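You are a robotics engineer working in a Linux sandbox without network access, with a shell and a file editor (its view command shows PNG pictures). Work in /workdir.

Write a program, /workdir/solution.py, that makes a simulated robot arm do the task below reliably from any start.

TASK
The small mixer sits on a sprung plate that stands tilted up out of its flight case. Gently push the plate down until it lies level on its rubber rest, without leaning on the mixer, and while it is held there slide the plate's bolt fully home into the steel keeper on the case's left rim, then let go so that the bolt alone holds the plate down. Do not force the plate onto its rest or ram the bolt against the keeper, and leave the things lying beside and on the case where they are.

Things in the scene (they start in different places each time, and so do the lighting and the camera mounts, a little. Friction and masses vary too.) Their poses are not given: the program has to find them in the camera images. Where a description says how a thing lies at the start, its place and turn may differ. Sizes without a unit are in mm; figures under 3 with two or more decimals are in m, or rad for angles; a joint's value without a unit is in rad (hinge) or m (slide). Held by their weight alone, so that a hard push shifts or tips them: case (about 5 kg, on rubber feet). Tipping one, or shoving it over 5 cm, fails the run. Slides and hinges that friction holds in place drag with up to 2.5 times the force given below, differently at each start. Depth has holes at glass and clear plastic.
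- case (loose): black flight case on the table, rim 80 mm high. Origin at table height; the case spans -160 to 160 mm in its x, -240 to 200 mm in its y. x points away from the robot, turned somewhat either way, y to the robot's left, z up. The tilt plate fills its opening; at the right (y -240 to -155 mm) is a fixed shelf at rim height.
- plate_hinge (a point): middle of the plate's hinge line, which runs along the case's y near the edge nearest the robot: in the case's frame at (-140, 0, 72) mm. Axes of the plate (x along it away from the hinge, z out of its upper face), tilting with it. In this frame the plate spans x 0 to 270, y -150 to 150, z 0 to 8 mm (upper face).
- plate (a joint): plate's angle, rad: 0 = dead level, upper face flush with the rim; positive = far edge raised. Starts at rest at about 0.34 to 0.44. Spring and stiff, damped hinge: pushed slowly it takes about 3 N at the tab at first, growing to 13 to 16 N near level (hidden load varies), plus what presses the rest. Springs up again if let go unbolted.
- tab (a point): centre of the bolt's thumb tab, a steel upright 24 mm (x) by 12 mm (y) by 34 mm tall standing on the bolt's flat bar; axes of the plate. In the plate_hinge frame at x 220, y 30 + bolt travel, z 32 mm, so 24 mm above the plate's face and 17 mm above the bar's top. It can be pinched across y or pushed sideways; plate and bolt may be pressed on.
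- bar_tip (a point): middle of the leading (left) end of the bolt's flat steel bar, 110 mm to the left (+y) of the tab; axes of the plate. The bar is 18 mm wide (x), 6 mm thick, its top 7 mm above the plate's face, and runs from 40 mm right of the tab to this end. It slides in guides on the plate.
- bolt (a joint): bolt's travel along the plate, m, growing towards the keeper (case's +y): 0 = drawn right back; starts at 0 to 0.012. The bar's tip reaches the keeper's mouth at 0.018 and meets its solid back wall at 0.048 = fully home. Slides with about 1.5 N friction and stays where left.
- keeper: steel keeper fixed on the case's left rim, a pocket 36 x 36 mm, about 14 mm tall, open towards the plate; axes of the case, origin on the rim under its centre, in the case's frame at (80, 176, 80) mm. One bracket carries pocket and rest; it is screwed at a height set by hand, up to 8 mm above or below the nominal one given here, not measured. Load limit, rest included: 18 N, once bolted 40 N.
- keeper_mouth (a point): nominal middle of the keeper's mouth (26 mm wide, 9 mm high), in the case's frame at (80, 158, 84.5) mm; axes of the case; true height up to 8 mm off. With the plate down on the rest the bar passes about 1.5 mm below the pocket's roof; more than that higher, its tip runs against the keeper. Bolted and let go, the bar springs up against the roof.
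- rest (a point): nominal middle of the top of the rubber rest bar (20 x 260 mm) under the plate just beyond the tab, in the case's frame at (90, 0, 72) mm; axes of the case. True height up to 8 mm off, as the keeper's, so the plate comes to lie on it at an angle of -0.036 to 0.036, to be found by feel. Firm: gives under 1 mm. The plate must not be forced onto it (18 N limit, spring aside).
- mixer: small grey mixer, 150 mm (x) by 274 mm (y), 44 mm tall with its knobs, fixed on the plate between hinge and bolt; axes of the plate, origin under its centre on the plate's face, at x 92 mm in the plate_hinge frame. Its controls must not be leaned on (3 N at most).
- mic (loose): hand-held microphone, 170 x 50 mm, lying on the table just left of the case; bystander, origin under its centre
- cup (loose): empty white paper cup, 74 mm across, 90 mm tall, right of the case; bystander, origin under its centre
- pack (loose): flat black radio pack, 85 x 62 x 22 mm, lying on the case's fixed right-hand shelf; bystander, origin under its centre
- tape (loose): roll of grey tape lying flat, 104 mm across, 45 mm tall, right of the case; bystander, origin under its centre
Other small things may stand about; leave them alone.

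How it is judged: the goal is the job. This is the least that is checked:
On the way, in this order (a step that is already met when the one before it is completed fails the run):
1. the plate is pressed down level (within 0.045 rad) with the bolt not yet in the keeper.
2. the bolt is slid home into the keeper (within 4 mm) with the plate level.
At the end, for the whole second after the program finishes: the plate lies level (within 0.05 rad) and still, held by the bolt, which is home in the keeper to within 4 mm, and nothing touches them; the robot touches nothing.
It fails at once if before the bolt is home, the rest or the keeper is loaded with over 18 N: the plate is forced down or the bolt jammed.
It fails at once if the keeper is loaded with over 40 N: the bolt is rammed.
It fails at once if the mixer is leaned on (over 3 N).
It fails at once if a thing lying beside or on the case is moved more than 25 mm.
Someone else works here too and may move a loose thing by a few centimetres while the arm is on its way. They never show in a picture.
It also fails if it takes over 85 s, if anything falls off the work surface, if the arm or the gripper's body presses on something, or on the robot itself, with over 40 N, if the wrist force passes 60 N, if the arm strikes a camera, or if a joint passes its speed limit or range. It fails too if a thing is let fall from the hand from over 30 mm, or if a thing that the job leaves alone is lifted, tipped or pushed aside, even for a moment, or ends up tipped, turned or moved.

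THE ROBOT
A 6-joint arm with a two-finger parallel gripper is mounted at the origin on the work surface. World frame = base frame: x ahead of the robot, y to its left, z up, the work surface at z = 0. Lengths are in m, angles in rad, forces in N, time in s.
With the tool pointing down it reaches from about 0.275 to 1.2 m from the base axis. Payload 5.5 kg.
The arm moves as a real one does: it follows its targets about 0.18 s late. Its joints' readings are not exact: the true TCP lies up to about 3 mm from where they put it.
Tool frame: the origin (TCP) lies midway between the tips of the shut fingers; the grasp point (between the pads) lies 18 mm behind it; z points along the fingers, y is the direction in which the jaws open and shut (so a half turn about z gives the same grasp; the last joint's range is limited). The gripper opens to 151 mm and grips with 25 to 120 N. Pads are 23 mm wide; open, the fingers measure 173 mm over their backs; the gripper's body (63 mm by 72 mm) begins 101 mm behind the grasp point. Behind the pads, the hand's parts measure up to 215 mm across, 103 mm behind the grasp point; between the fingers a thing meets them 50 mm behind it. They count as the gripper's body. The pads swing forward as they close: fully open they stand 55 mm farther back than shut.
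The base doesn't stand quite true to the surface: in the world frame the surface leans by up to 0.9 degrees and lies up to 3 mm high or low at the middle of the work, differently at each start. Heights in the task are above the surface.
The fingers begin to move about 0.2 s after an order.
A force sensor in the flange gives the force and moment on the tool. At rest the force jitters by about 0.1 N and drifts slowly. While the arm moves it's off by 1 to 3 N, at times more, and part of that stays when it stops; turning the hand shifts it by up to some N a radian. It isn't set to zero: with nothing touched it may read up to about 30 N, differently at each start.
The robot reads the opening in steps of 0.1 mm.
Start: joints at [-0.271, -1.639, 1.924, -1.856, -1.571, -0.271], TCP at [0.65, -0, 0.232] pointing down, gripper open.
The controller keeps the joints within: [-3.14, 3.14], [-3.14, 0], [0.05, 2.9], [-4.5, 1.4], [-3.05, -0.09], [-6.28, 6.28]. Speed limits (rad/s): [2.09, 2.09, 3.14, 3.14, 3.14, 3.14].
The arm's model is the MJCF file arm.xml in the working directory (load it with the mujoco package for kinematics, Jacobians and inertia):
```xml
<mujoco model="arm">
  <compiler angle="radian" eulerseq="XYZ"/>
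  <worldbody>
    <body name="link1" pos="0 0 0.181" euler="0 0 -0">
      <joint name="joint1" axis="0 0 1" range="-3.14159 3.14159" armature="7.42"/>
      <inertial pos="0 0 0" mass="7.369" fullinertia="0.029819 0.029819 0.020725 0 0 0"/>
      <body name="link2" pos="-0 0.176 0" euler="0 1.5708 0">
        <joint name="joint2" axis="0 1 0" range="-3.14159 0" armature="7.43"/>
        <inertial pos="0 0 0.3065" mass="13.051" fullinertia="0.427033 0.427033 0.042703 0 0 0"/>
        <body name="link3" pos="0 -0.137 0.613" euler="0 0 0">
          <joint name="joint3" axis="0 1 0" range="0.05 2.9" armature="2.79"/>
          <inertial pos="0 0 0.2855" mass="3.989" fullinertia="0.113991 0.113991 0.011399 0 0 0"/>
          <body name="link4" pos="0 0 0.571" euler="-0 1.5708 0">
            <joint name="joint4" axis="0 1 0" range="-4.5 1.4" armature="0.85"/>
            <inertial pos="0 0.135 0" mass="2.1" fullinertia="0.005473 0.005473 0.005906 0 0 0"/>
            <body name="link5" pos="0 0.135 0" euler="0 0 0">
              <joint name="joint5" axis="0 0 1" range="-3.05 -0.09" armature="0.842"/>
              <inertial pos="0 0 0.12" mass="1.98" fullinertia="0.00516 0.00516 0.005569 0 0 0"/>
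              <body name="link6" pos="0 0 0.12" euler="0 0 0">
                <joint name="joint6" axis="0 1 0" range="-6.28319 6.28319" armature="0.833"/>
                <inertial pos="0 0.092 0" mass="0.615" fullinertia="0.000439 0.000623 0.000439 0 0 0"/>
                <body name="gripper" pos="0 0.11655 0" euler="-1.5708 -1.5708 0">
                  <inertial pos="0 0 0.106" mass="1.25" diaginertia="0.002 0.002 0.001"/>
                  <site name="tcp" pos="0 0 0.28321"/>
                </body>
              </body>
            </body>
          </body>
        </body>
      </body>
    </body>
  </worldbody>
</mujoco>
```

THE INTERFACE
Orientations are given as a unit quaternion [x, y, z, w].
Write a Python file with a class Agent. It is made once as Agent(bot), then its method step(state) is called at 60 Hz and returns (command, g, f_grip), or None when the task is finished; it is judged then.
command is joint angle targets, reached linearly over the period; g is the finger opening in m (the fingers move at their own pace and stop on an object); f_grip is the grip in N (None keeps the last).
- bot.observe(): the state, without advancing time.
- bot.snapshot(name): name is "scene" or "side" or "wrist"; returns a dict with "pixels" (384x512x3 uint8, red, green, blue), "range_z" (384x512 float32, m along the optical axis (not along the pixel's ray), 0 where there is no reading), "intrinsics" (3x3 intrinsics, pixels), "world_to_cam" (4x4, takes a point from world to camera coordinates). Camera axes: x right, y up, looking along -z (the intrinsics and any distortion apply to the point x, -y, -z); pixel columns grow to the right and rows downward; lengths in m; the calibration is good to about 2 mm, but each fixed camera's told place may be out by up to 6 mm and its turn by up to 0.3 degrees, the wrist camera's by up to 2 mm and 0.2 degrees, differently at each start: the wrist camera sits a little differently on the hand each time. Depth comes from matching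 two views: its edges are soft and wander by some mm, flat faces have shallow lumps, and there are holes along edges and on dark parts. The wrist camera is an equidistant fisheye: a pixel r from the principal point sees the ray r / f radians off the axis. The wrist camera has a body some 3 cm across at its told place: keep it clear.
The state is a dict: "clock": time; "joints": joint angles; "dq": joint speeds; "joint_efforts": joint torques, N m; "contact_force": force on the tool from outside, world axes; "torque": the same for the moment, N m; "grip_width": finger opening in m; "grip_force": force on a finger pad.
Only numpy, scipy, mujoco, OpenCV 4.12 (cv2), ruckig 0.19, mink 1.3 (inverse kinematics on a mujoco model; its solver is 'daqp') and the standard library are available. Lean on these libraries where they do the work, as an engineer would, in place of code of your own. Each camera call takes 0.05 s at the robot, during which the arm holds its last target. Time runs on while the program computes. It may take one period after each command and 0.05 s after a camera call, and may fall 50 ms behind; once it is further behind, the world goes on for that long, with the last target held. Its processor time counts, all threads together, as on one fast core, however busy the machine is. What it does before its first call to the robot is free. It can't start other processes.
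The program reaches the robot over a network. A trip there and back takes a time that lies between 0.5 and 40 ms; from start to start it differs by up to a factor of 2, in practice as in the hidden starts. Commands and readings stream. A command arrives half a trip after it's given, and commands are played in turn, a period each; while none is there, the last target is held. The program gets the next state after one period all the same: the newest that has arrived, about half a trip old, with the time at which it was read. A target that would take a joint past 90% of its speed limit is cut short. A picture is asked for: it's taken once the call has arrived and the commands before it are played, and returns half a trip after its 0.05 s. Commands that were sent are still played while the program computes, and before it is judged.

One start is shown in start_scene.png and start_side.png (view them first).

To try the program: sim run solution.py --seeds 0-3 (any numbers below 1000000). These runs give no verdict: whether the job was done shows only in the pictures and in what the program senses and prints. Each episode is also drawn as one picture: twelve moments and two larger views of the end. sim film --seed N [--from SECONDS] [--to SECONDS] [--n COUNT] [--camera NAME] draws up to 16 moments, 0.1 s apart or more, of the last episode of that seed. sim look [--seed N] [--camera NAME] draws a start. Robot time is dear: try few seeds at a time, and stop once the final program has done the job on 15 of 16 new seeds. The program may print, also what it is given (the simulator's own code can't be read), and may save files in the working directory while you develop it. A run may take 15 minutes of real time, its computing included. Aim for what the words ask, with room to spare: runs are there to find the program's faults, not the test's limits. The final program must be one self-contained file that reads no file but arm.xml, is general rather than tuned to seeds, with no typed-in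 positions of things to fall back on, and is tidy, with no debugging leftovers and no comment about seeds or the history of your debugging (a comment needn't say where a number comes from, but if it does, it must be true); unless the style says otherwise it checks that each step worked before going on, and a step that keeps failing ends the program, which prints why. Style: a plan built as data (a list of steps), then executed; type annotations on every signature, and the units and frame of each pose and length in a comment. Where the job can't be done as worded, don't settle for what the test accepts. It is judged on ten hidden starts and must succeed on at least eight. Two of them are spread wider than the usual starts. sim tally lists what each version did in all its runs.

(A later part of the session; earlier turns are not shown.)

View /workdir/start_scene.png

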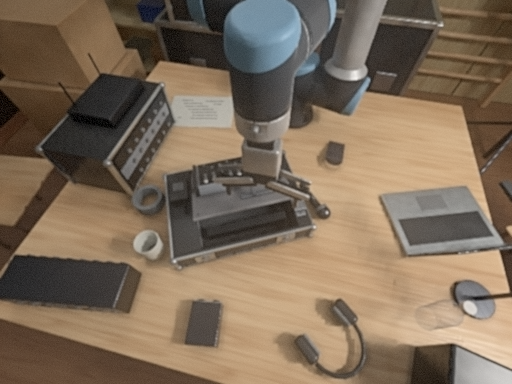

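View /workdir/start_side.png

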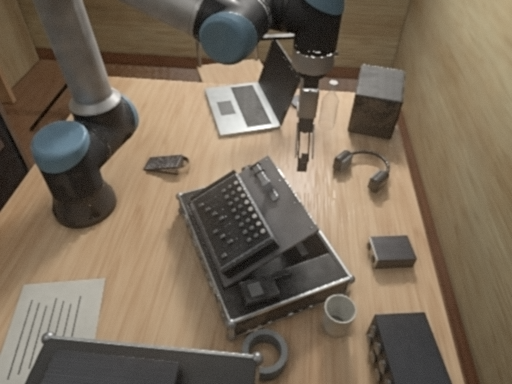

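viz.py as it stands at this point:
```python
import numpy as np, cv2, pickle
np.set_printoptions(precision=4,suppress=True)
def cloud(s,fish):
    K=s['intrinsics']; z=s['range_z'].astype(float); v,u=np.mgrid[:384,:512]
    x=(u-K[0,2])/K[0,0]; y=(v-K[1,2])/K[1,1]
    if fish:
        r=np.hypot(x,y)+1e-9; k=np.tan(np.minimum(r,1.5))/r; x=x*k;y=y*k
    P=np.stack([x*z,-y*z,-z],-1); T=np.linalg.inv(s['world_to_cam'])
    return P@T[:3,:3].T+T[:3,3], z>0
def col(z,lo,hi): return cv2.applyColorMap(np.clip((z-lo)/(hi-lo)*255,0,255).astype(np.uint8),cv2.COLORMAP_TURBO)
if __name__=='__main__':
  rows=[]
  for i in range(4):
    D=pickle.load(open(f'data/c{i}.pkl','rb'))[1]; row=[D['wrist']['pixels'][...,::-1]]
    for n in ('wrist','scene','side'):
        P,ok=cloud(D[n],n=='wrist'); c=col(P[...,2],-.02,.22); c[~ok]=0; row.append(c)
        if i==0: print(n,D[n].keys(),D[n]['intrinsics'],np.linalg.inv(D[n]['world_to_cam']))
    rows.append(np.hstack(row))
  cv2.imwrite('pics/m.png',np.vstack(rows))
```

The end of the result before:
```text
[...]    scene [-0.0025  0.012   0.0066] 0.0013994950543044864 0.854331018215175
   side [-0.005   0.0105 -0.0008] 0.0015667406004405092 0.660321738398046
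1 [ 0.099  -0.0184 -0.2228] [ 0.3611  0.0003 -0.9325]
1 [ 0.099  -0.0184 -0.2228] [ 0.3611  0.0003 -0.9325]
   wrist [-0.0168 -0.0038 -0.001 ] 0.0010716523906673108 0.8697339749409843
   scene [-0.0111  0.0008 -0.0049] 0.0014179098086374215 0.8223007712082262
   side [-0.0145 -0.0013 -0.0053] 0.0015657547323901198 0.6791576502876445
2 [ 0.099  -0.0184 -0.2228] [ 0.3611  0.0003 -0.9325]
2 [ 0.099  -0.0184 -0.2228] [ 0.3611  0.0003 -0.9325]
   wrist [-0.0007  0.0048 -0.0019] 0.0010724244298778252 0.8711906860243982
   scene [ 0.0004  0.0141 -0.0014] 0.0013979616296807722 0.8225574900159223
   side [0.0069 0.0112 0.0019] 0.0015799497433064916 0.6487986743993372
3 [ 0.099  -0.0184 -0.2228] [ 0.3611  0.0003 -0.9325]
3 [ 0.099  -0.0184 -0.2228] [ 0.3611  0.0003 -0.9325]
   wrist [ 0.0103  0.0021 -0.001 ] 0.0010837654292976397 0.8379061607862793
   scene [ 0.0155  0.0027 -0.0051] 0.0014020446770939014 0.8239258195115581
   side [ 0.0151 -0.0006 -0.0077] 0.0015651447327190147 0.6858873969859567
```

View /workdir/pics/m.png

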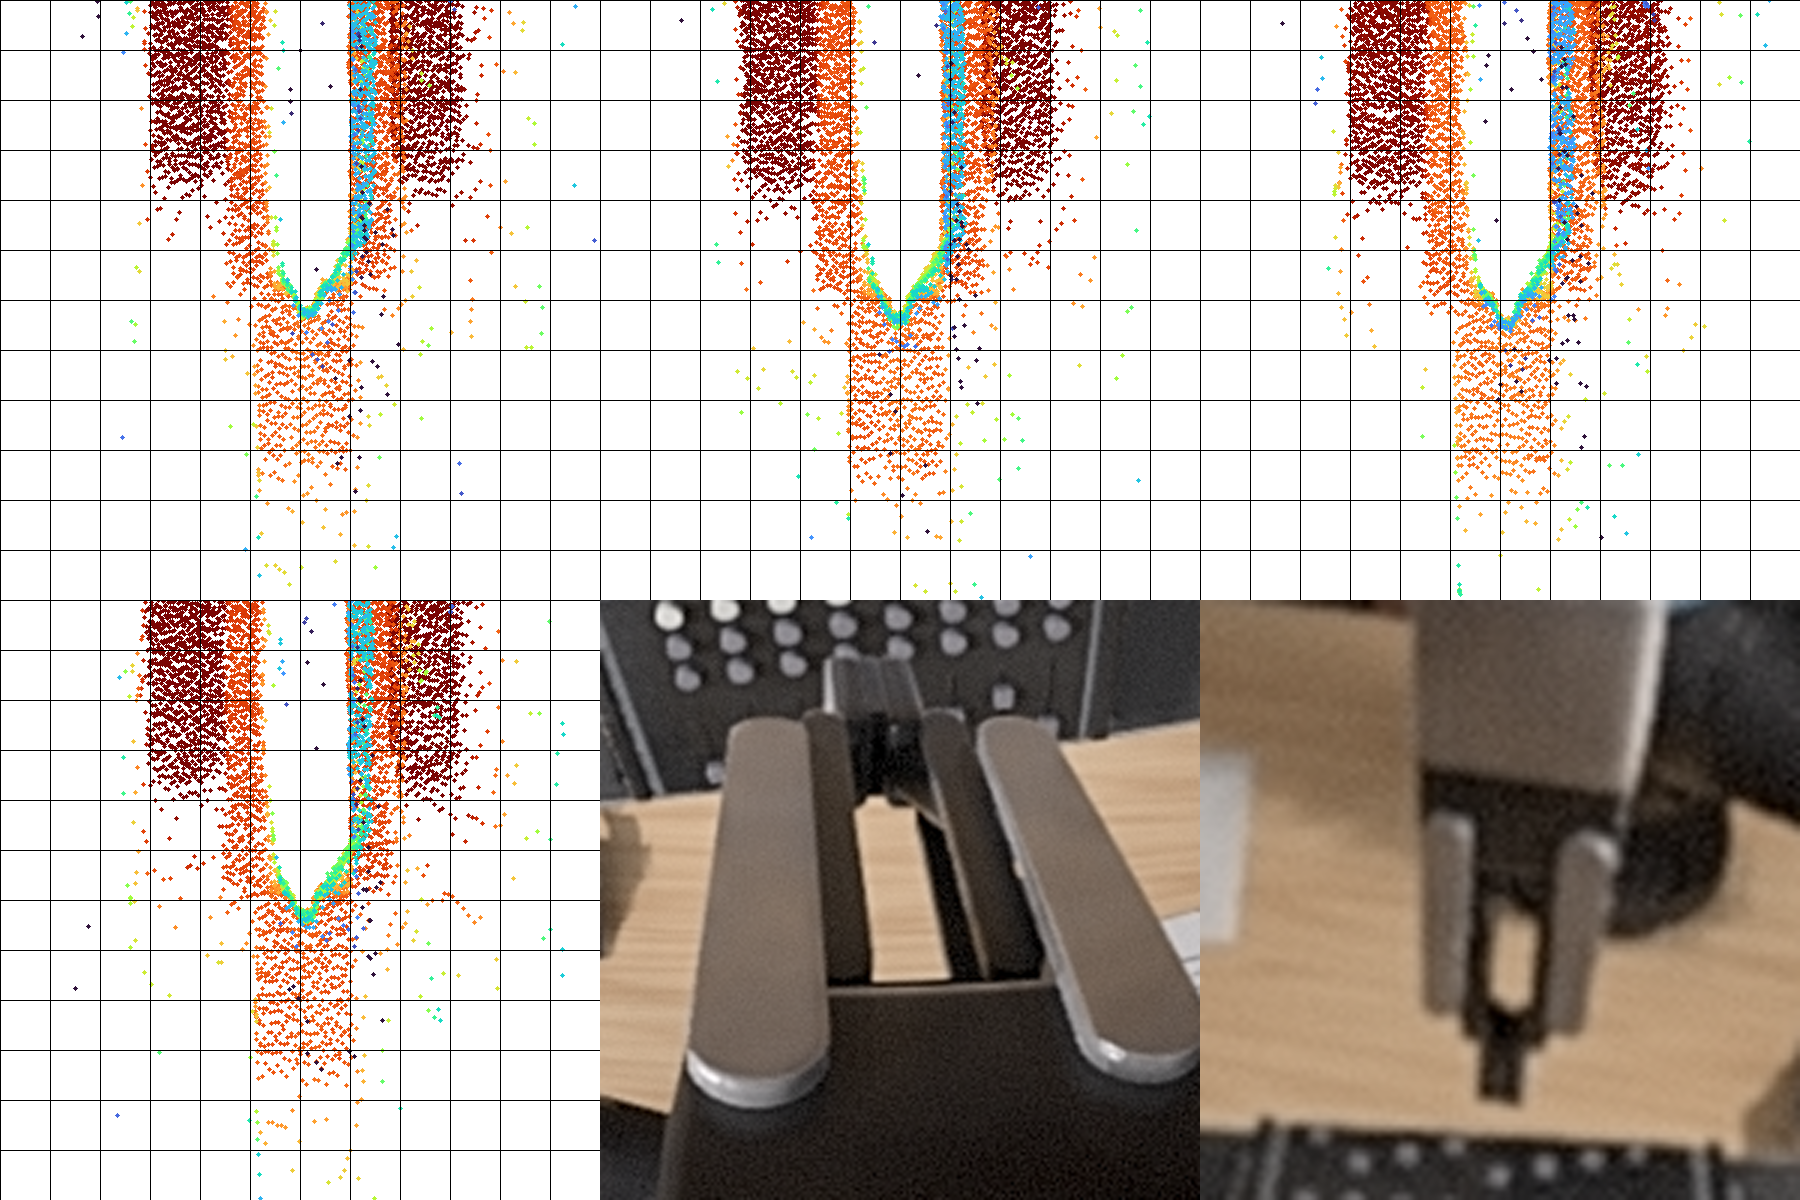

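```bash
cd /workdir; cat > solution.py <<'E'
"""Press the sprung mixer plate onto its rest and bolt it down.

The shut fingertips press on the tail of the bolt's bar, just right of the tab, and follow it round
the hinge until the rest is felt. They then move left, taking the bolt along, until the keeper's
back wall is felt. The hand is not turned while it touches, as that would shift the force reading.

Units: m, rad, N, s. Frames:
  world  the robot's base frame
  table  the world frame, leant and lifted so that z = 0 is the work surface
  case   origin at table height, x away from the robot, y towards the keeper, z up from the table
  plate  origin at the middle of the hinge, x along the plate, y as the case's, z out of its face
  tool   origin at the TCP, z along the fingers, y across the jaws
A Pose is a 4x4 matrix that takes points from the frame it is named after to the world frame.
"""
from collections import deque
from dataclasses import dataclass
from typing import Any, Callable, Iterator, Optional

import cv2
import mink
import mujoco
import numpy as np
import ruckig
from scipy.spatial.transform import Rotation
from scipy.stats import theilslopes

Array = np.ndarray
Pose = np.ndarray
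State = dict[str, Any]
Command = tuple[Array, float, float]  # joint targets (rad), finger opening (m), grip (N)
Motion = Iterator[Command]

# The case: lengths in m, case frame.
CASE_X = (-0.160, 0.160)
CASE_Y = (-0.240, 0.200)
RIM_Z = 0.080
HINGE = np.array([-0.140, 0.0, 0.072])
# The plate and what it carries: lengths in m, plate frame.
PLATE_LENGTH = 0.270
PLATE_HALF_WIDTH = 0.150
FACE_Z = 0.008
MIXER_X = (0.017, 0.167)
MIXER_HALF_WIDTH = 0.137
MIXER_DECK_Z = 0.040
BAR_X = 0.220
BAR_FAR_EDGE_X = 0.229
BAR_TOP_Z = 0.015
TAB_Y = 0.030  # with the bolt drawn right back
TAB_TOP_Z = 0.049
# Bolt travel, m along the plate's y.
BOLT_AT_MOUTH = 0.018
BOLT_HOME = 0.048
HOME_TOLERANCE = 0.004
# Plate angles, rad above level.
TYPICAL_TILT = 0.39
REST_RANGE = 0.036
LEVEL_TOLERANCE = 0.05

# Placing of the TCP: lengths in m, case axes.
EDGE_INSET = 0.004  # towards the robot from the bar's far edge, on which the fingertips bear
TAB_GAP = 0.005  # left free between the fingers and the tab on the way down
BESIDE_TAB = 0.006 + 0.010 + TAB_GAP  # right of the tab's centre: half the tab, a finger, the gap
VIEW_OFFSET = np.array([-0.050, 0.0, 0.090])  # from the pressing place, to see the plate's front
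HOVER_HEIGHTS = (0.060, 0.015)  # above the pressing place: clear of the tab, then beside it
SURVEY_LIFT = 0.110  # up from the start, so that the fixed cameras see under the hand

# The robot.
PERIOD = 1 / 60  # s
LAG = 0.20  # s from giving a target to sensing its effect
GRIP = 80.0  # N, holds the fingers shut
FREE_SPEED = 0.20  # m/s, as are the speeds below
PRESS_SPEED = 0.015
SEAT_SPEED = 0.0015
SLIDE_SPEED = 0.004
HOME_SPEED = 0.002

# Forces, N.
FREE_LIMIT = 8.0  # nothing should be touched
PRESS_LIMIT = 26.0  # more than the spring and damper explain
SPRING_LEAST = 7.0  # the spring is at least this strong near level
REST_FELT = 2.0  # rise above the spring that marks the rest
REST_LOAD = 4.0  # kept on the rest while the bolt slides
STOP_FELT = 7.0  # sideways: more than the bolt's friction and the sensor's error


class StepFailed(Exception):
    """A step's own check did not pass."""


# ---------------------------------------------------------------------------------------- geometry

def make_pose(rotvec: Array | list[float], position: Array | list[float]) -> Pose:
    """Transform from a rotation vector (rad) and a position (m), both in the parent frame."""
    pose = np.eye(4)
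    pose[:3, :3] = Rotation.from_rotvec(rotvec).as_matrix()
    pose[:3, 3] = position
    return pose


def to_world(pose: Pose, points: Array) -> Array:
    """Points (m) from the pose's frame to its parent's."""
    return points @ pose[:3, :3].T + pose[:3, 3]


def to_local(pose: Pose, points: Array) -> Array:
    """Points (m) from the world frame to the pose's."""
    return (points - pose[:3, 3]) @ pose[:3, :3]


def between(values: Array, low: float, high: float) -> Array:
    return (values > low) & (values < high)


def plate_in_case(angle: float) -> Pose:
    """Transform from the plate frame to the case frame at a plate angle (rad)."""
    return make_pose([0.0, -angle, 0.0], HINGE)


def pressing_place(angle: float, travel: float) -> Array:
    """TCP (m, case frame) that touches the bar at a plate angle (rad) and bolt travel (m)."""
    edge = np.array([BAR_FAR_EDGE_X, TAB_Y + travel - BESIDE_TAB, BAR_TOP_Z])
    return to_world(plate_in_case(angle), edge) - [EDGE_INSET, 0.0, 0.0]


# -------------------------------------------------------------------------------------- perception

def point_cloud(shot: dict[str, Array], fisheye: bool, stride: int) -> Array:
    """Every stride-th depth reading as a point (m, world frame)."""
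    depth = shot["range_z"][::stride, ::stride]
    rows, cols = np.nonzero(depth > 0)
    k = shot["intrinsics"]
    x, y = (cols * stride - k[0, 2]) / k[0, 0], (rows * stride - k[1, 2]) / k[1, 1]
    if fisheye:
        off_axis = np.maximum(np.hypot(x, y), 1e-9)
        stretch = np.tan(off_axis) / off_axis
        x, y = x * stretch, y * stretch
    z = depth[rows, cols]
    return to_world(np.linalg.inv(shot["world_to_cam"]), np.column_stack([x * z, -y * z, -z]))


def fit_plane(points: Array, bands: tuple[float, ...], what: str) -> Pose:
    """The points' frame (m), leant and lifted onto the plane that most of them lie in.

    The fit is repeated with the points that lie within each of the narrowing bands (m).
    """
    design = np.column_stack([points[:, :2], np.ones(len(points))])
    kept = np.ones(len(points), bool)
    for band in bands:
        if kept.sum() < 300:
            raise StepFailed(f"too little of the {what} is seen")
        slope_x, slope_y, lift = np.linalg.lstsq(design[kept], points[kept, 2], rcond=None)[0]
        kept = np.abs(points[:, 2] - design @ [slope_x, slope_y, lift]) < band
    return make_pose([np.arctan(slope_y), -np.arctan(slope_x), 0.0], [0.0, 0.0, lift])


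def fit_table(cloud: Array) -> Pose:
    """Pose of the table from a cloud (m, world frame)."""
    near = (np.abs(cloud[:, 2]) < 0.025) & between(np.hypot(cloud[:, 0], cloud[:, 1]), 0.2, 1.1)
    return fit_plane(cloud[near][::3], (0.012, 0.007, 0.004, 0.003, 0.003), "table")


def case_heights(x: Array, y: Array) -> Array:
    """Height (m) of the open case over places (m, case frame); NaN where it cannot be told."""
    along = (x - HINGE[0]) / np.cos(TYPICAL_TILT)
    ramp = HINGE[2] + along * np.sin(TYPICAL_TILT)
    inside = between(x, *CASE_X) & between(y, *CASE_Y)
    around = between(x, CASE_X[0] - 0.04, CASE_X[1] + 0.04) & between(y, CASE_Y[0] - 0.04, CASE_Y[1] + 0.04)
    opening = (np.abs(y) < PLATE_HALF_WIDTH) & between(x, HINGE[0], HINGE[0] + PLATE_LENGTH)
    plate = opening & (along < PLATE_LENGTH)
    mixer = (np.abs(y) < MIXER_HALF_WIDTH) & between(along + MIXER_DECK_Z * np.tan(TYPICAL_TILT), *MIXER_X)
    return np.select([mixer, plate, opening, inside, around],
                     [ramp + MIXER_DECK_Z / np.cos(TYPICAL_TILT), ramp + FACE_Z, np.nan, RIM_Z, 0.0], np.nan)


def height_layers(heights: Array) -> Array:
    """Heights (m) as unit vectors whose dot product is 1 for equal heights and 0 for unlike ones."""
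    levels = np.arange(0.0, 0.21, 0.02)
    layers = np.nan_to_num(np.exp(-0.5 * ((heights[..., None] - levels) / 0.012) ** 2))
    return (layers / np.maximum(np.linalg.norm(layers, axis=-1, keepdims=True), 0.1)).astype(np.float32)


def search_case(clouds: list[Array]) -> Pose:
    """Rough pose of the open case, by matching its shape to a height map of clouds (m, world frame)."""
    cell, size, half = 0.01, 160, 36  # m per cell, cells across the map, cells to the template's edge
    corner = np.array([-0.1, -0.8])  # m, table frame
    heights = np.full((size, size), np.nan)
    for cloud in clouds:
        table = fit_table(cloud)
        points = to_local(table, cloud)
        cells = np.round((points[:, :2] - corner) / cell).astype(int)
        kept = between(cells, -1, size).all(axis=1) & between(points[:, 2], -0.02, 0.23)
        np.fmax.at(heights, tuple(cells[kept].T), points[kept, 2])
    seen = cv2.split(height_layers(heights))
    dx, dy = np.mgrid[-half:half + 1, -half:half + 1] * cell
    matches = []
    for yaw in np.radians(np.arange(-72, 73, 3)):
        cos, sin = np.cos(yaw), np.sin(yaw)
        template = height_layers(case_heights(cos * dx + sin * dy, cos * dy - sin * dx))
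        scores = sum(cv2.matchTemplate(a, b, cv2.TM_CCORR) for a, b in zip(seen, cv2.split(template)))
        _, score, _, (col, row) = cv2.minMaxLoc(scores)
        matches.append((score / np.sum(template ** 2), yaw, row, col))
    score, yaw, row, col = max(matches)
    if score < 0.45:
        raise StepFailed(f"nothing looks like the open case (best match {score:.2f})")
    return table @ make_pose([0.0, 0.0, yaw], [*(corner + (np.array([row, col]) + half) * cell), 0.0])


def fit_face(cloud: Array, plate: Pose) -> Pose:
    """A guessed pose of the plate, moved onto the bare face seen in a cloud (m, world frame)."""
    points = to_local(plate, cloud) - [0.0, 0.0, FACE_Z]
    x, y, z = points.T
    bolt = (np.abs(x - BAR_X) < 0.02) & (y > TAB_Y - 0.05)
    bare = between(x, MIXER_X[1] + 0.02, PLATE_LENGTH - 0.01) & (np.abs(y) < PLATE_HALF_WIDTH - 0.02) & ~bolt
    return plate @ fit_plane(points[bare & (np.abs(z) < 0.03)], (0.008, 0.004, 0.0025, 0.002, 0.002), "plate")


def outline(along: Array, outward: Array, stations: Array) -> tuple[Array, Array]:
    """The stations (m) that have points near them, and how far outward (m) those points reach."""
    strips = [outward[np.abs(along - station) < 0.005] for station in stations]
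    filled = [i for i, strip in enumerate(strips) if len(strip) > 20]
    if len(filled) < len(stations) / 2:
        raise StepFailed("an edge of the plate is not seen")
    return stations[filled], np.array([np.sort(strips[i])[-4] for i in filled])


def face_angle(table: Pose, plate: Pose) -> float:
    """Plate angle (rad), from how high the plate stands above the table under the bar."""
    height = to_local(table, to_world(plate, np.array([BAR_X, 0.0, 0.0])))[2]
    return float(np.arcsin(np.clip((height - HINGE[2]) / BAR_X, -1.0, 1.0)))


def refine_case(cloud: Array, case: Pose, angle: float) -> tuple[Pose, float]:
    """Pose of the case and plate angle (rad) from the raised plate's face and edges (m, world frame)."""
    table = fit_table(cloud)
    plate = case @ plate_in_case(angle)
    cloud = cloud[(np.abs(to_local(plate, cloud) - [BAR_X, 0.0, 0.0]) < [0.11, 0.22, 0.06]).all(axis=1)]
    for _ in range(3):
        plate = fit_face(cloud, plate)
        x, y, z = to_local(plate, cloud).T
        face = (np.abs(z - FACE_Z) < 0.003) & (x < PLATE_LENGTH + 0.03) & (np.abs(y) < PLATE_HALF_WIDTH + 0.03)
        x, y = x[face], y[face]
        stations, reach = outline(y, x, np.arange(-0.13, 0.131, 0.01))
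        skew, far = theilslopes(reach, stations, method="joint")[:2]
        left, right = (np.median(outline(x, side * y, np.arange(0.19, 0.261, 0.01))[1]) for side in (1, -1))
        plate = (plate @ make_pose([0.0, 0.0, -np.arctan(skew)], [BAR_X, (left - right) / 2, 0.0])
                 @ make_pose([0.0, 0.0, 0.0], [far - PLATE_LENGTH - BAR_X, 0.0, 0.0]))
    if abs(left + right - 2 * PLATE_HALF_WIDTH) > 0.012:
        raise StepFailed(f"the face seen is {1000 * (left + right):.0f} mm wide, unlike the plate")
    angle = face_angle(table, plate)
    across = table[:3, :3].T @ plate[:3, 1]
    case = table @ make_pose([0.0, 0.0, np.arctan2(-across[0], across[1])], [0.0, 0.0, 0.0])
    anchor = np.array([BAR_X, 0.0, 0.0])  # m, plate frame
    case[:3, 3] += to_world(plate, anchor) - to_world(case @ plate_in_case(angle), anchor)
    return case, angle


def bolt_travel(cloud: Array, plate: Pose) -> float:
    """Bolt travel (m) from the top of the tab in a cloud (m, world frame)."""
    x, y, z = to_local(plate, cloud).T
    travel = y - TAB_Y
    top = (np.abs(x - BAR_X) < 0.018) & (np.abs(z - TAB_TOP_Z) < 0.005) & between(travel, -0.02, BOLT_HOME + 0.02)
    if top.sum() < 30:
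        raise StepFailed("the bolt's tab is not seen")
    return float(np.mean(np.percentile(travel[top], [5, 95])))


# --------------------------------------------------------------------------------------------- arm

def progress(length: float, speed: float) -> Iterator[float]:
    """Share (0 to 1) of a way of some length (m) covered at each period, at up to a speed (m/s)."""
    length = max(length, 1e-6)
    request = ruckig.InputParameter(1)
    request.target_position = [length]
    request.max_velocity, request.max_acceleration, request.max_jerk = [speed], [3 * speed], [20 * speed]
    trajectory = ruckig.Trajectory(1)
    ruckig.Ruckig(1).calculate(request, trajectory)
    for time in np.arange(PERIOD, trajectory.duration, PERIOD):
        yield trajectory.at_time(time)[0][0] / length
    yield 1.0


class Arm:
    """Turns tool poses into joint commands and keeps the latest readings."""

    def __init__(self) -> None:
        model = mujoco.MjModel.from_xml_path("arm.xml")
        self.configuration = mink.Configuration(model)
        self.limits = [mink.ConfigurationLimit(model)]
        self.task = mink.FrameTask("tcp", "site", position_cost=1.0, orientation_cost=0.3)
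        self.state: State = {}
        self.target: Pose = np.eye(4)  # last commanded pose of the tool
        self.forces: deque[Array] = deque(maxlen=15)  # N, world axes, as read
        self.bias = np.zeros(3)  # N, world axes

    def sense(self, state: State) -> None:
        self.forces.append(np.array(state["contact_force"]))
        if not self.state:
            self.configuration.update(np.array(state["joints"]))
            self.target = self.configuration.get_transform_frame_to_world("tcp", "site").as_matrix()
            self.tare()
        self.state = state

    def tare(self) -> None:
        self.bias = np.mean(self.forces, axis=0)

    def force(self) -> Array:
        """Smoothed force on the tool since the last taring (N, world axes)."""
        return np.mean(list(self.forces)[-3:], axis=0) - self.bias

    def command(self, tool: Pose) -> Command:
        """Command for a tool pose close to the last one, fingers shut."""
        self.task.set_target(mink.SE3.from_matrix(tool))
        for _ in range(2):
            velocity = mink.solve_ik(self.configuration, [self.task], PERIOD, "daqp", 1e-8, limits=self.limits)
            self.configuration.integrate_inplace(velocity, PERIOD)
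        if np.linalg.norm(self.task.compute_error(self.configuration)) > 0.002:
            raise StepFailed("the arm cannot reach the place")
        self.target = tool
        return self.configuration.q.copy(), 0.0, GRIP

    def hold(self, seconds: float) -> Motion:
        for _ in range(round(seconds / PERIOD)):
            yield self.command(self.target)

    def move(self, tool: Pose, speed: float, limit: float = np.inf) -> Motion:
        """Go straight to a tool pose at up to a speed (m/s); fail if the force passes a limit (N)."""
        start = self.target
        shift = tool[:3, 3] - start[:3, 3]
        turn = Rotation.from_matrix(start[:3, :3].T @ tool[:3, :3]).as_rotvec()
        length = max(np.linalg.norm(shift), 0.25 * np.linalg.norm(turn))  # m; a radian counts as 0.25 m
        for share in progress(length, speed):
            if np.linalg.norm(self.force()) > limit:
                raise StepFailed("the hand met something on its way")
            pose = start @ make_pose(share * turn, [0.0, 0.0, 0.0])
            pose[:3, 3] += share * shift
            yield self.command(pose)


# --------------------------------------------------------------------------------------------- job

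class Job:
    """The actions that the plan is made of, and what they have found out."""

    def __init__(self, bot: Any, arm: Arm) -> None:
        self.bot, self.arm = bot, arm
        self.survey: Optional[Pose] = None  # pose of the tool that leaves the case in view
        self.case: Pose = np.eye(4)
        self.tilt = TYPICAL_TILT  # rad, plate angle when untouched
        self.angle = TYPICAL_TILT  # rad, plate angle that the hand's target stands for
        self.travel = 0.0  # m, bolt travel when untouched
        self.spring = 0.0  # N, the plate's push on the fingers just above the rest

    def place(self) -> Array:
        """Last commanded TCP (m, case frame)."""
        return to_local(self.case, self.arm.target[:3, 3])

    def tool_at(self, place: Array) -> Pose:
        """Pose of the tool with the TCP at a place (m, case frame), pointing down, jaws along the bolt."""
        return self.case @ make_pose([np.pi, 0.0, 0.0], place)

    def load(self) -> Array:
        """Force on the fingers (N, plate axes)."""
        return self.arm.force() @ (self.case @ plate_in_case(self.angle))[:3, :3]

    def wrist_cloud(self) -> Array:
        """What the wrist camera sees (m, world frame)."""
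        return point_cloud(self.bot.snapshot("wrist"), fisheye=True, stride=1)

    def swing_to(self, angle: float) -> Command:
        """One period's move round the hinge to a plate angle (rad)."""
        shift = pressing_place(angle, 0.0) - pressing_place(self.angle, 0.0)  # m, case axes
        self.angle = angle
        return self.arm.command(self.tool_at(self.place() + shift))

    def swing(self, angle: float, speed: float, limit: float = np.inf) -> Motion:
        """Go round the hinge to a plate angle (rad) at a speed (m/s); fail above a force limit (N)."""
        start = self.angle
        for share in progress(abs(angle - start) * BAR_FAR_EDGE_X, speed):
            if np.linalg.norm(self.load()) > limit:
                raise StepFailed(f"the plate resists with over {limit:.0f} N at {self.angle:.3f} rad")
            yield self.swing_to(start + share * (angle - start))

    def clear_view(self) -> Motion:
        if self.survey is None:
            self.survey = make_pose([0.0, 0.0, 0.0], [0.0, 0.0, SURVEY_LIFT]) @ self.arm.target
        yield from self.arm.move(self.survey, FREE_SPEED)
        yield from self.arm.hold(1.0)
        if self.arm.state["grip_width"] > 0.002:
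            raise StepFailed("the fingers did not shut")
        self.arm.tare()

    def find_case(self) -> Motion:
        clouds = [point_cloud(self.bot.snapshot(name), fisheye=False, stride=1) for name in ("scene", "side")]
        self.case, self.tilt = search_case(clouds), TYPICAL_TILT
        yield from self.arm.hold(0.1)

    def measure_plate(self) -> Motion:
        yield from self.arm.move(self.tool_at(pressing_place(self.tilt, 0.0) + VIEW_OFFSET), FREE_SPEED)
        yield from self.arm.hold(0.6)
        cloud = self.wrist_cloud()
        self.case, self.tilt = refine_case(cloud, self.case, self.tilt)
        self.angle = self.tilt
        self.travel = bolt_travel(cloud, self.case @ plate_in_case(self.tilt))
        if not -0.005 < self.travel < BOLT_AT_MOUTH - 0.001:
            raise StepFailed(f"the bolt is not drawn back (travel {1000 * self.travel:.0f} mm)")
        print(f"plate at {self.tilt:.3f} rad, bolt at {1000 * self.travel:.1f} mm")

    def approach_bar(self) -> Motion:
        """Come down over the bar in stages, making sure at each that the case is still there."""
        place = pressing_place(self.tilt, self.travel)
        for height in HOVER_HEIGHTS:
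            self.arm.tare()
            yield from self.arm.move(self.tool_at(place + [0.0, 0.0, height]), FREE_SPEED / 3, FREE_LIMIT)
            yield from self.arm.hold(0.6)
            case, tilt = refine_case(self.wrist_cloud(), self.case, self.tilt)
            moved = np.linalg.norm(to_world(case, pressing_place(tilt, self.travel)) - to_world(self.case, place))
            if moved > 0.003:
                raise StepFailed(f"the case has moved by {1000 * moved:.0f} mm")
        self.arm.tare()

    def press_plate(self) -> Motion:
        """Take the plate down to just above the highest place that the rest can have."""
        yield from self.arm.move(self.tool_at(pressing_place(self.tilt, self.travel)), PRESS_SPEED, PRESS_LIMIT)
        yield from self.swing(REST_RANGE + 0.03, PRESS_SPEED, PRESS_LIMIT)
        yield from self.arm.hold(0.3)
        if self.load()[2] < SPRING_LEAST:
            raise StepFailed("the plate is not felt under the fingers")

    def seat_plate(self) -> Motion:
        """Creep down until the force rises faster than the spring explains."""
        rate = SEAT_SPEED / BAR_FAR_EDGE_X  # rad/s
        recent: deque[float] = deque(maxlen=75)  # N, the plate's push, oldest first
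        while self.angle > -REST_RANGE - 0.03:
            recent.append(self.load()[2])
            self.spring = float(np.median(list(recent)[:30]))
            if recent[-1] > self.spring + REST_FELT:
                yield from self.swing(self.angle + rate * LAG / 2, PRESS_SPEED)
                yield from self.arm.hold(0.5)
                print(f"rest felt at {self.angle:.3f} rad, spring {self.spring:.1f} N")
                return
            yield self.swing_to(self.angle - rate * PERIOD)
        raise StepFailed("the rest was not felt")

    def slide_bolt(self) -> Motion:
        """Move left until the bolt stops, keeping a light load on the rest."""
        start = self.place()
        slid, lift = 0.0, 0.0  # m along the case's y and z
        while -self.load()[1] < STOP_FELT:
            if self.travel + slid > BOLT_HOME + TAB_GAP + 0.007:
                raise StepFailed("the keeper's back wall was not felt")
            slid += (SLIDE_SPEED if self.travel + slid < BOLT_HOME - 0.004 else HOME_SPEED) * PERIOD
            excess = self.load()[2] - self.spring - REST_LOAD
            lift = np.clip(lift + 0.00004 * excess * PERIOD, -0.001, 0.001)
            yield self.arm.command(self.tool_at(start + [0.0, slid, lift]))
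        slid -= HOME_SPEED * LAG
        yield from self.arm.move(self.tool_at(start + [0.0, slid, lift]), PRESS_SPEED)
        if self.travel + slid < BOLT_HOME - HOME_TOLERANCE:
            raise StepFailed(f"the bolt stopped short, at {1000 * (self.travel + slid):.0f} mm")
        print(f"bolt stopped after the hand slid {1000 * slid:.1f} mm")

    def let_go(self) -> Motion:
        """Let the bar rise gently against the keeper's roof, and feel that the plate stays behind."""
        yield from self.arm.move(self.tool_at(self.place() + [0.0, -0.0005, 0.004]), SLIDE_SPEED)
        yield from self.arm.move(self.tool_at(self.place() + [0.0, -0.002, 0.006]), PRESS_SPEED)
        yield from self.arm.hold(0.4)
        if self.load()[2] > SPRING_LEAST:
            raise StepFailed("the plate came up with the fingers")

    def inspect(self) -> Motion:
        """Withdraw, and see that the plate lies level with the bolt home."""
        view = pressing_place(0.0, BOLT_HOME) + VIEW_OFFSET
        yield from self.arm.move(self.tool_at(np.append(self.place()[:2], view[2])), FREE_SPEED / 2)
        yield from self.arm.move(self.tool_at(view), FREE_SPEED / 2)
        yield from self.arm.hold(0.6)
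        cloud = self.wrist_cloud()
        plate = fit_face(cloud, self.case @ plate_in_case(0.0))
        angle, travel = face_angle(self.case, plate), bolt_travel(cloud, plate)
        seen = f"plate seen at {angle:.3f} rad, bolt at {1000 * travel:.1f} mm"
        if abs(angle) > LEVEL_TOLERANCE or travel < BOLT_HOME - HOME_TOLERANCE:
            raise StepFailed(seen)
        print(seen)

    def rise(self) -> Motion:
        """Go straight up, clear of the raised plate and its tab."""
        height = pressing_place(self.tilt, 0.0)[2] + VIEW_OFFSET[2]  # m, case frame
        yield from self.arm.move(self.tool_at(np.append(self.place()[:2], height)), FREE_SPEED / 2)

    def undo(self) -> Motion:
        """Draw the bolt back, let the plate up gently and leave it."""
        place = self.place()
        place[1] = pressing_place(self.angle, self.travel)[1]
        yield from self.arm.move(self.tool_at(place), PRESS_SPEED)
        yield from self.swing(self.tilt, 3 * PRESS_SPEED)
        yield from self.rise()


# -------------------------------------------------------------------------------------------- plan

@dataclass(frozen=True)
class Step:
    name: str
    action: Callable[[Job], Motion]  # raises StepFailed if its check does not pass
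    resume: str  # the step to go on from after a failure
    recovery: Optional[Callable[[Job], Motion]] = None  # makes things safe after a failure
    tries: int = 3


PLAN = [
    Step("clear the view", Job.clear_view, resume="clear the view"),
    Step("find the case", Job.find_case, resume="clear the view"),
    Step("measure the plate", Job.measure_plate, resume="clear the view"),
    Step("approach the bar", Job.approach_bar, resume="clear the view", recovery=Job.rise),
    Step("press the plate", Job.press_plate, resume="clear the view", recovery=Job.undo, tries=2),
    Step("seat the plate", Job.seat_plate, resume="clear the view", recovery=Job.undo, tries=2),
    Step("slide the bolt", Job.slide_bolt, resume="measure the plate", recovery=Job.undo, tries=2),
    Step("let go", Job.let_go, resume="measure the plate", recovery=Job.undo, tries=2),
    Step("inspect", Job.inspect, resume="inspect"),
]


def execute(plan: list[Step], job: Job) -> Motion:
    """Run the steps in turn; a step that has used up its tries ends the program."""
    names = [step.name for step in plan]
    failures = dict.fromkeys(names, 0)
    index = 0
    while index < len(plan):
        step = plan[index]
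        try:
            yield from step.action(job)
            index += 1
        except StepFailed as reason:
            failures[step.name] += 1
            print(f"'{step.name}' failed: {reason}")
            if step.recovery is not None:
                yield from step.recovery(job)
            if failures[step.name] == step.tries:
                print(f"giving up: '{step.name}' failed {step.tries} times")
                return
            index = names.index(step.resume)
    print("done: the bolt holds the plate down")


class Agent:
    def __init__(self, bot: Any) -> None:
        cv2.setNumThreads(1)
        self.arm = Arm()
        self.commands = execute(PLAN, Job(bot, self.arm))

    def step(self, state: State) -> Optional[Command]:
        self.arm.sense(state)
        return next(self.commands, None)
E
cat > off.py <<'E'
from solution import *
import pickle,time
np.set_printoptions(precision=4,suppress=True)
def proj(s,P):
    c=to_world(s['world_to_cam'],P)*[1,-1,-1]; r=np.hypot(c[:,0],c[:,1]); t=np.arctan2(r,c[:,2]); K=s['intrinsics']
    return np.c_[K[0,0]*t*c[:,0]/r+K[0,2],K[1,1]*t*c[:,1]/r+K[1,2]]
def overlay(s,case,a,tr,k=2):
    im=cv2.resize(s['pixels'][...,::-1],None,fx=k,fy=k,interpolation=cv2.INTER_CUBIC); pl=case@plate_in_case(a)
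    def rect(T,x0,x1,y0,y1,z,c):
        C=np.array([[x0,y0,z],[x1,y0,z],[x1,y1,z],[x0,y1,z],[x0,y0,z]]); P=np.vstack([np.linspace(C[i],C[i+1],12) for i in range(4)])
        cv2.polylines(im,[np.round((proj(s,to_world(T,P))+.5)*k-.5).astype(np.int32)],False,c,1)
    rect(pl,0,.27,-.15,.15,.008,(0,255,0)); rect(pl,.208,.232,.024+tr,.036+tr,.049,(0,0,255)); rect(pl,.211,.229,tr-.01,tr+.14,.015,(0,255,255))
    rect(case,-.16,.16,-.24,.2,.08,(255,0,0)); return im
if __name__=='__main__':
  ims=[]
  for i in range(4):
    DD=pickle.load(open(f'data/c{i}.pkl','rb'))
    for D in DD:
        t=time.process_time(); c0=search_case([point_cloud(D[n],False,1) for n in('scene','side')]); t1=time.process_time()
        cl=point_cloud(D['wrist'],True,1)
        try: c,a=refine_case(cl,c0,.39); tr=bolt_travel(cl,c@plate_in_case(a))
        except StepFailed as e: print(e); continue
        print(i,c0[:3,3],np.arctan2(c0[1,0],c0[0,0]).round(3),c[:3,3],np.arctan2(c[1,0],c[0,0]).round(3),round(a,4),round(tr,4),to_world(c,pressing_place(a,tr)),round(t1-t,2),round(time.process_time()-t1,2))
    ims.append(overlay(D['wrist'],c,a,tr)[:560])
  cv2.imwrite('pics/m.png',np.vstack([np.hstack(ims[:2]),np.hstack(ims[2:])]))
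E
python off.py
```

View /workdir/pics/m.png

```text
0 [ 0.55   -0.11   -0.0013] -0.419 [ 0.5565 -0.1132  0.0047] -0.392 0.4162 0.0059 [ 0.6178 -0.1234  0.1827] 0.66 0.14
0 [ 0.55   -0.1    -0.0014] -0.419 [ 0.5526 -0.1148  0.0055] -0.392 0.4121 0.0081 [ 0.6152 -0.1231  0.1826] 0.66 0.13
the face seen is 249 mm wide, unlike the plate
1 [ 0.5299 -0.01   -0.004 ] 0.419 [ 0.5282 -0.0116  0.0003] 0.39 0.3706 0.0096 [0.5832 0.0306 0.1681] 0.65 0.12
2 [ 0.56  -0.07   0.001] -0.052 [ 0.566  -0.0712 -0.0023] -0.026 0.4026 0.0024 [ 0.6271 -0.0622  0.1733] 0.64 0.11
2 [ 0.56   -0.06    0.0011] -0.052 [ 0.5639 -0.0722 -0.0022] -0.03 0.3996 0.0028 [ 0.6255 -0.0631  0.1727] 0.63 0.11
the face seen is 270 mm wide, unlike the plate
3 [ 0.5199  0.     -0.0088] 0.157 [ 0.5158 -0.0056 -0.0019] 0.145 0.3494 0.0054 [0.5774 0.0179 0.1633] 0.63 0.11
```

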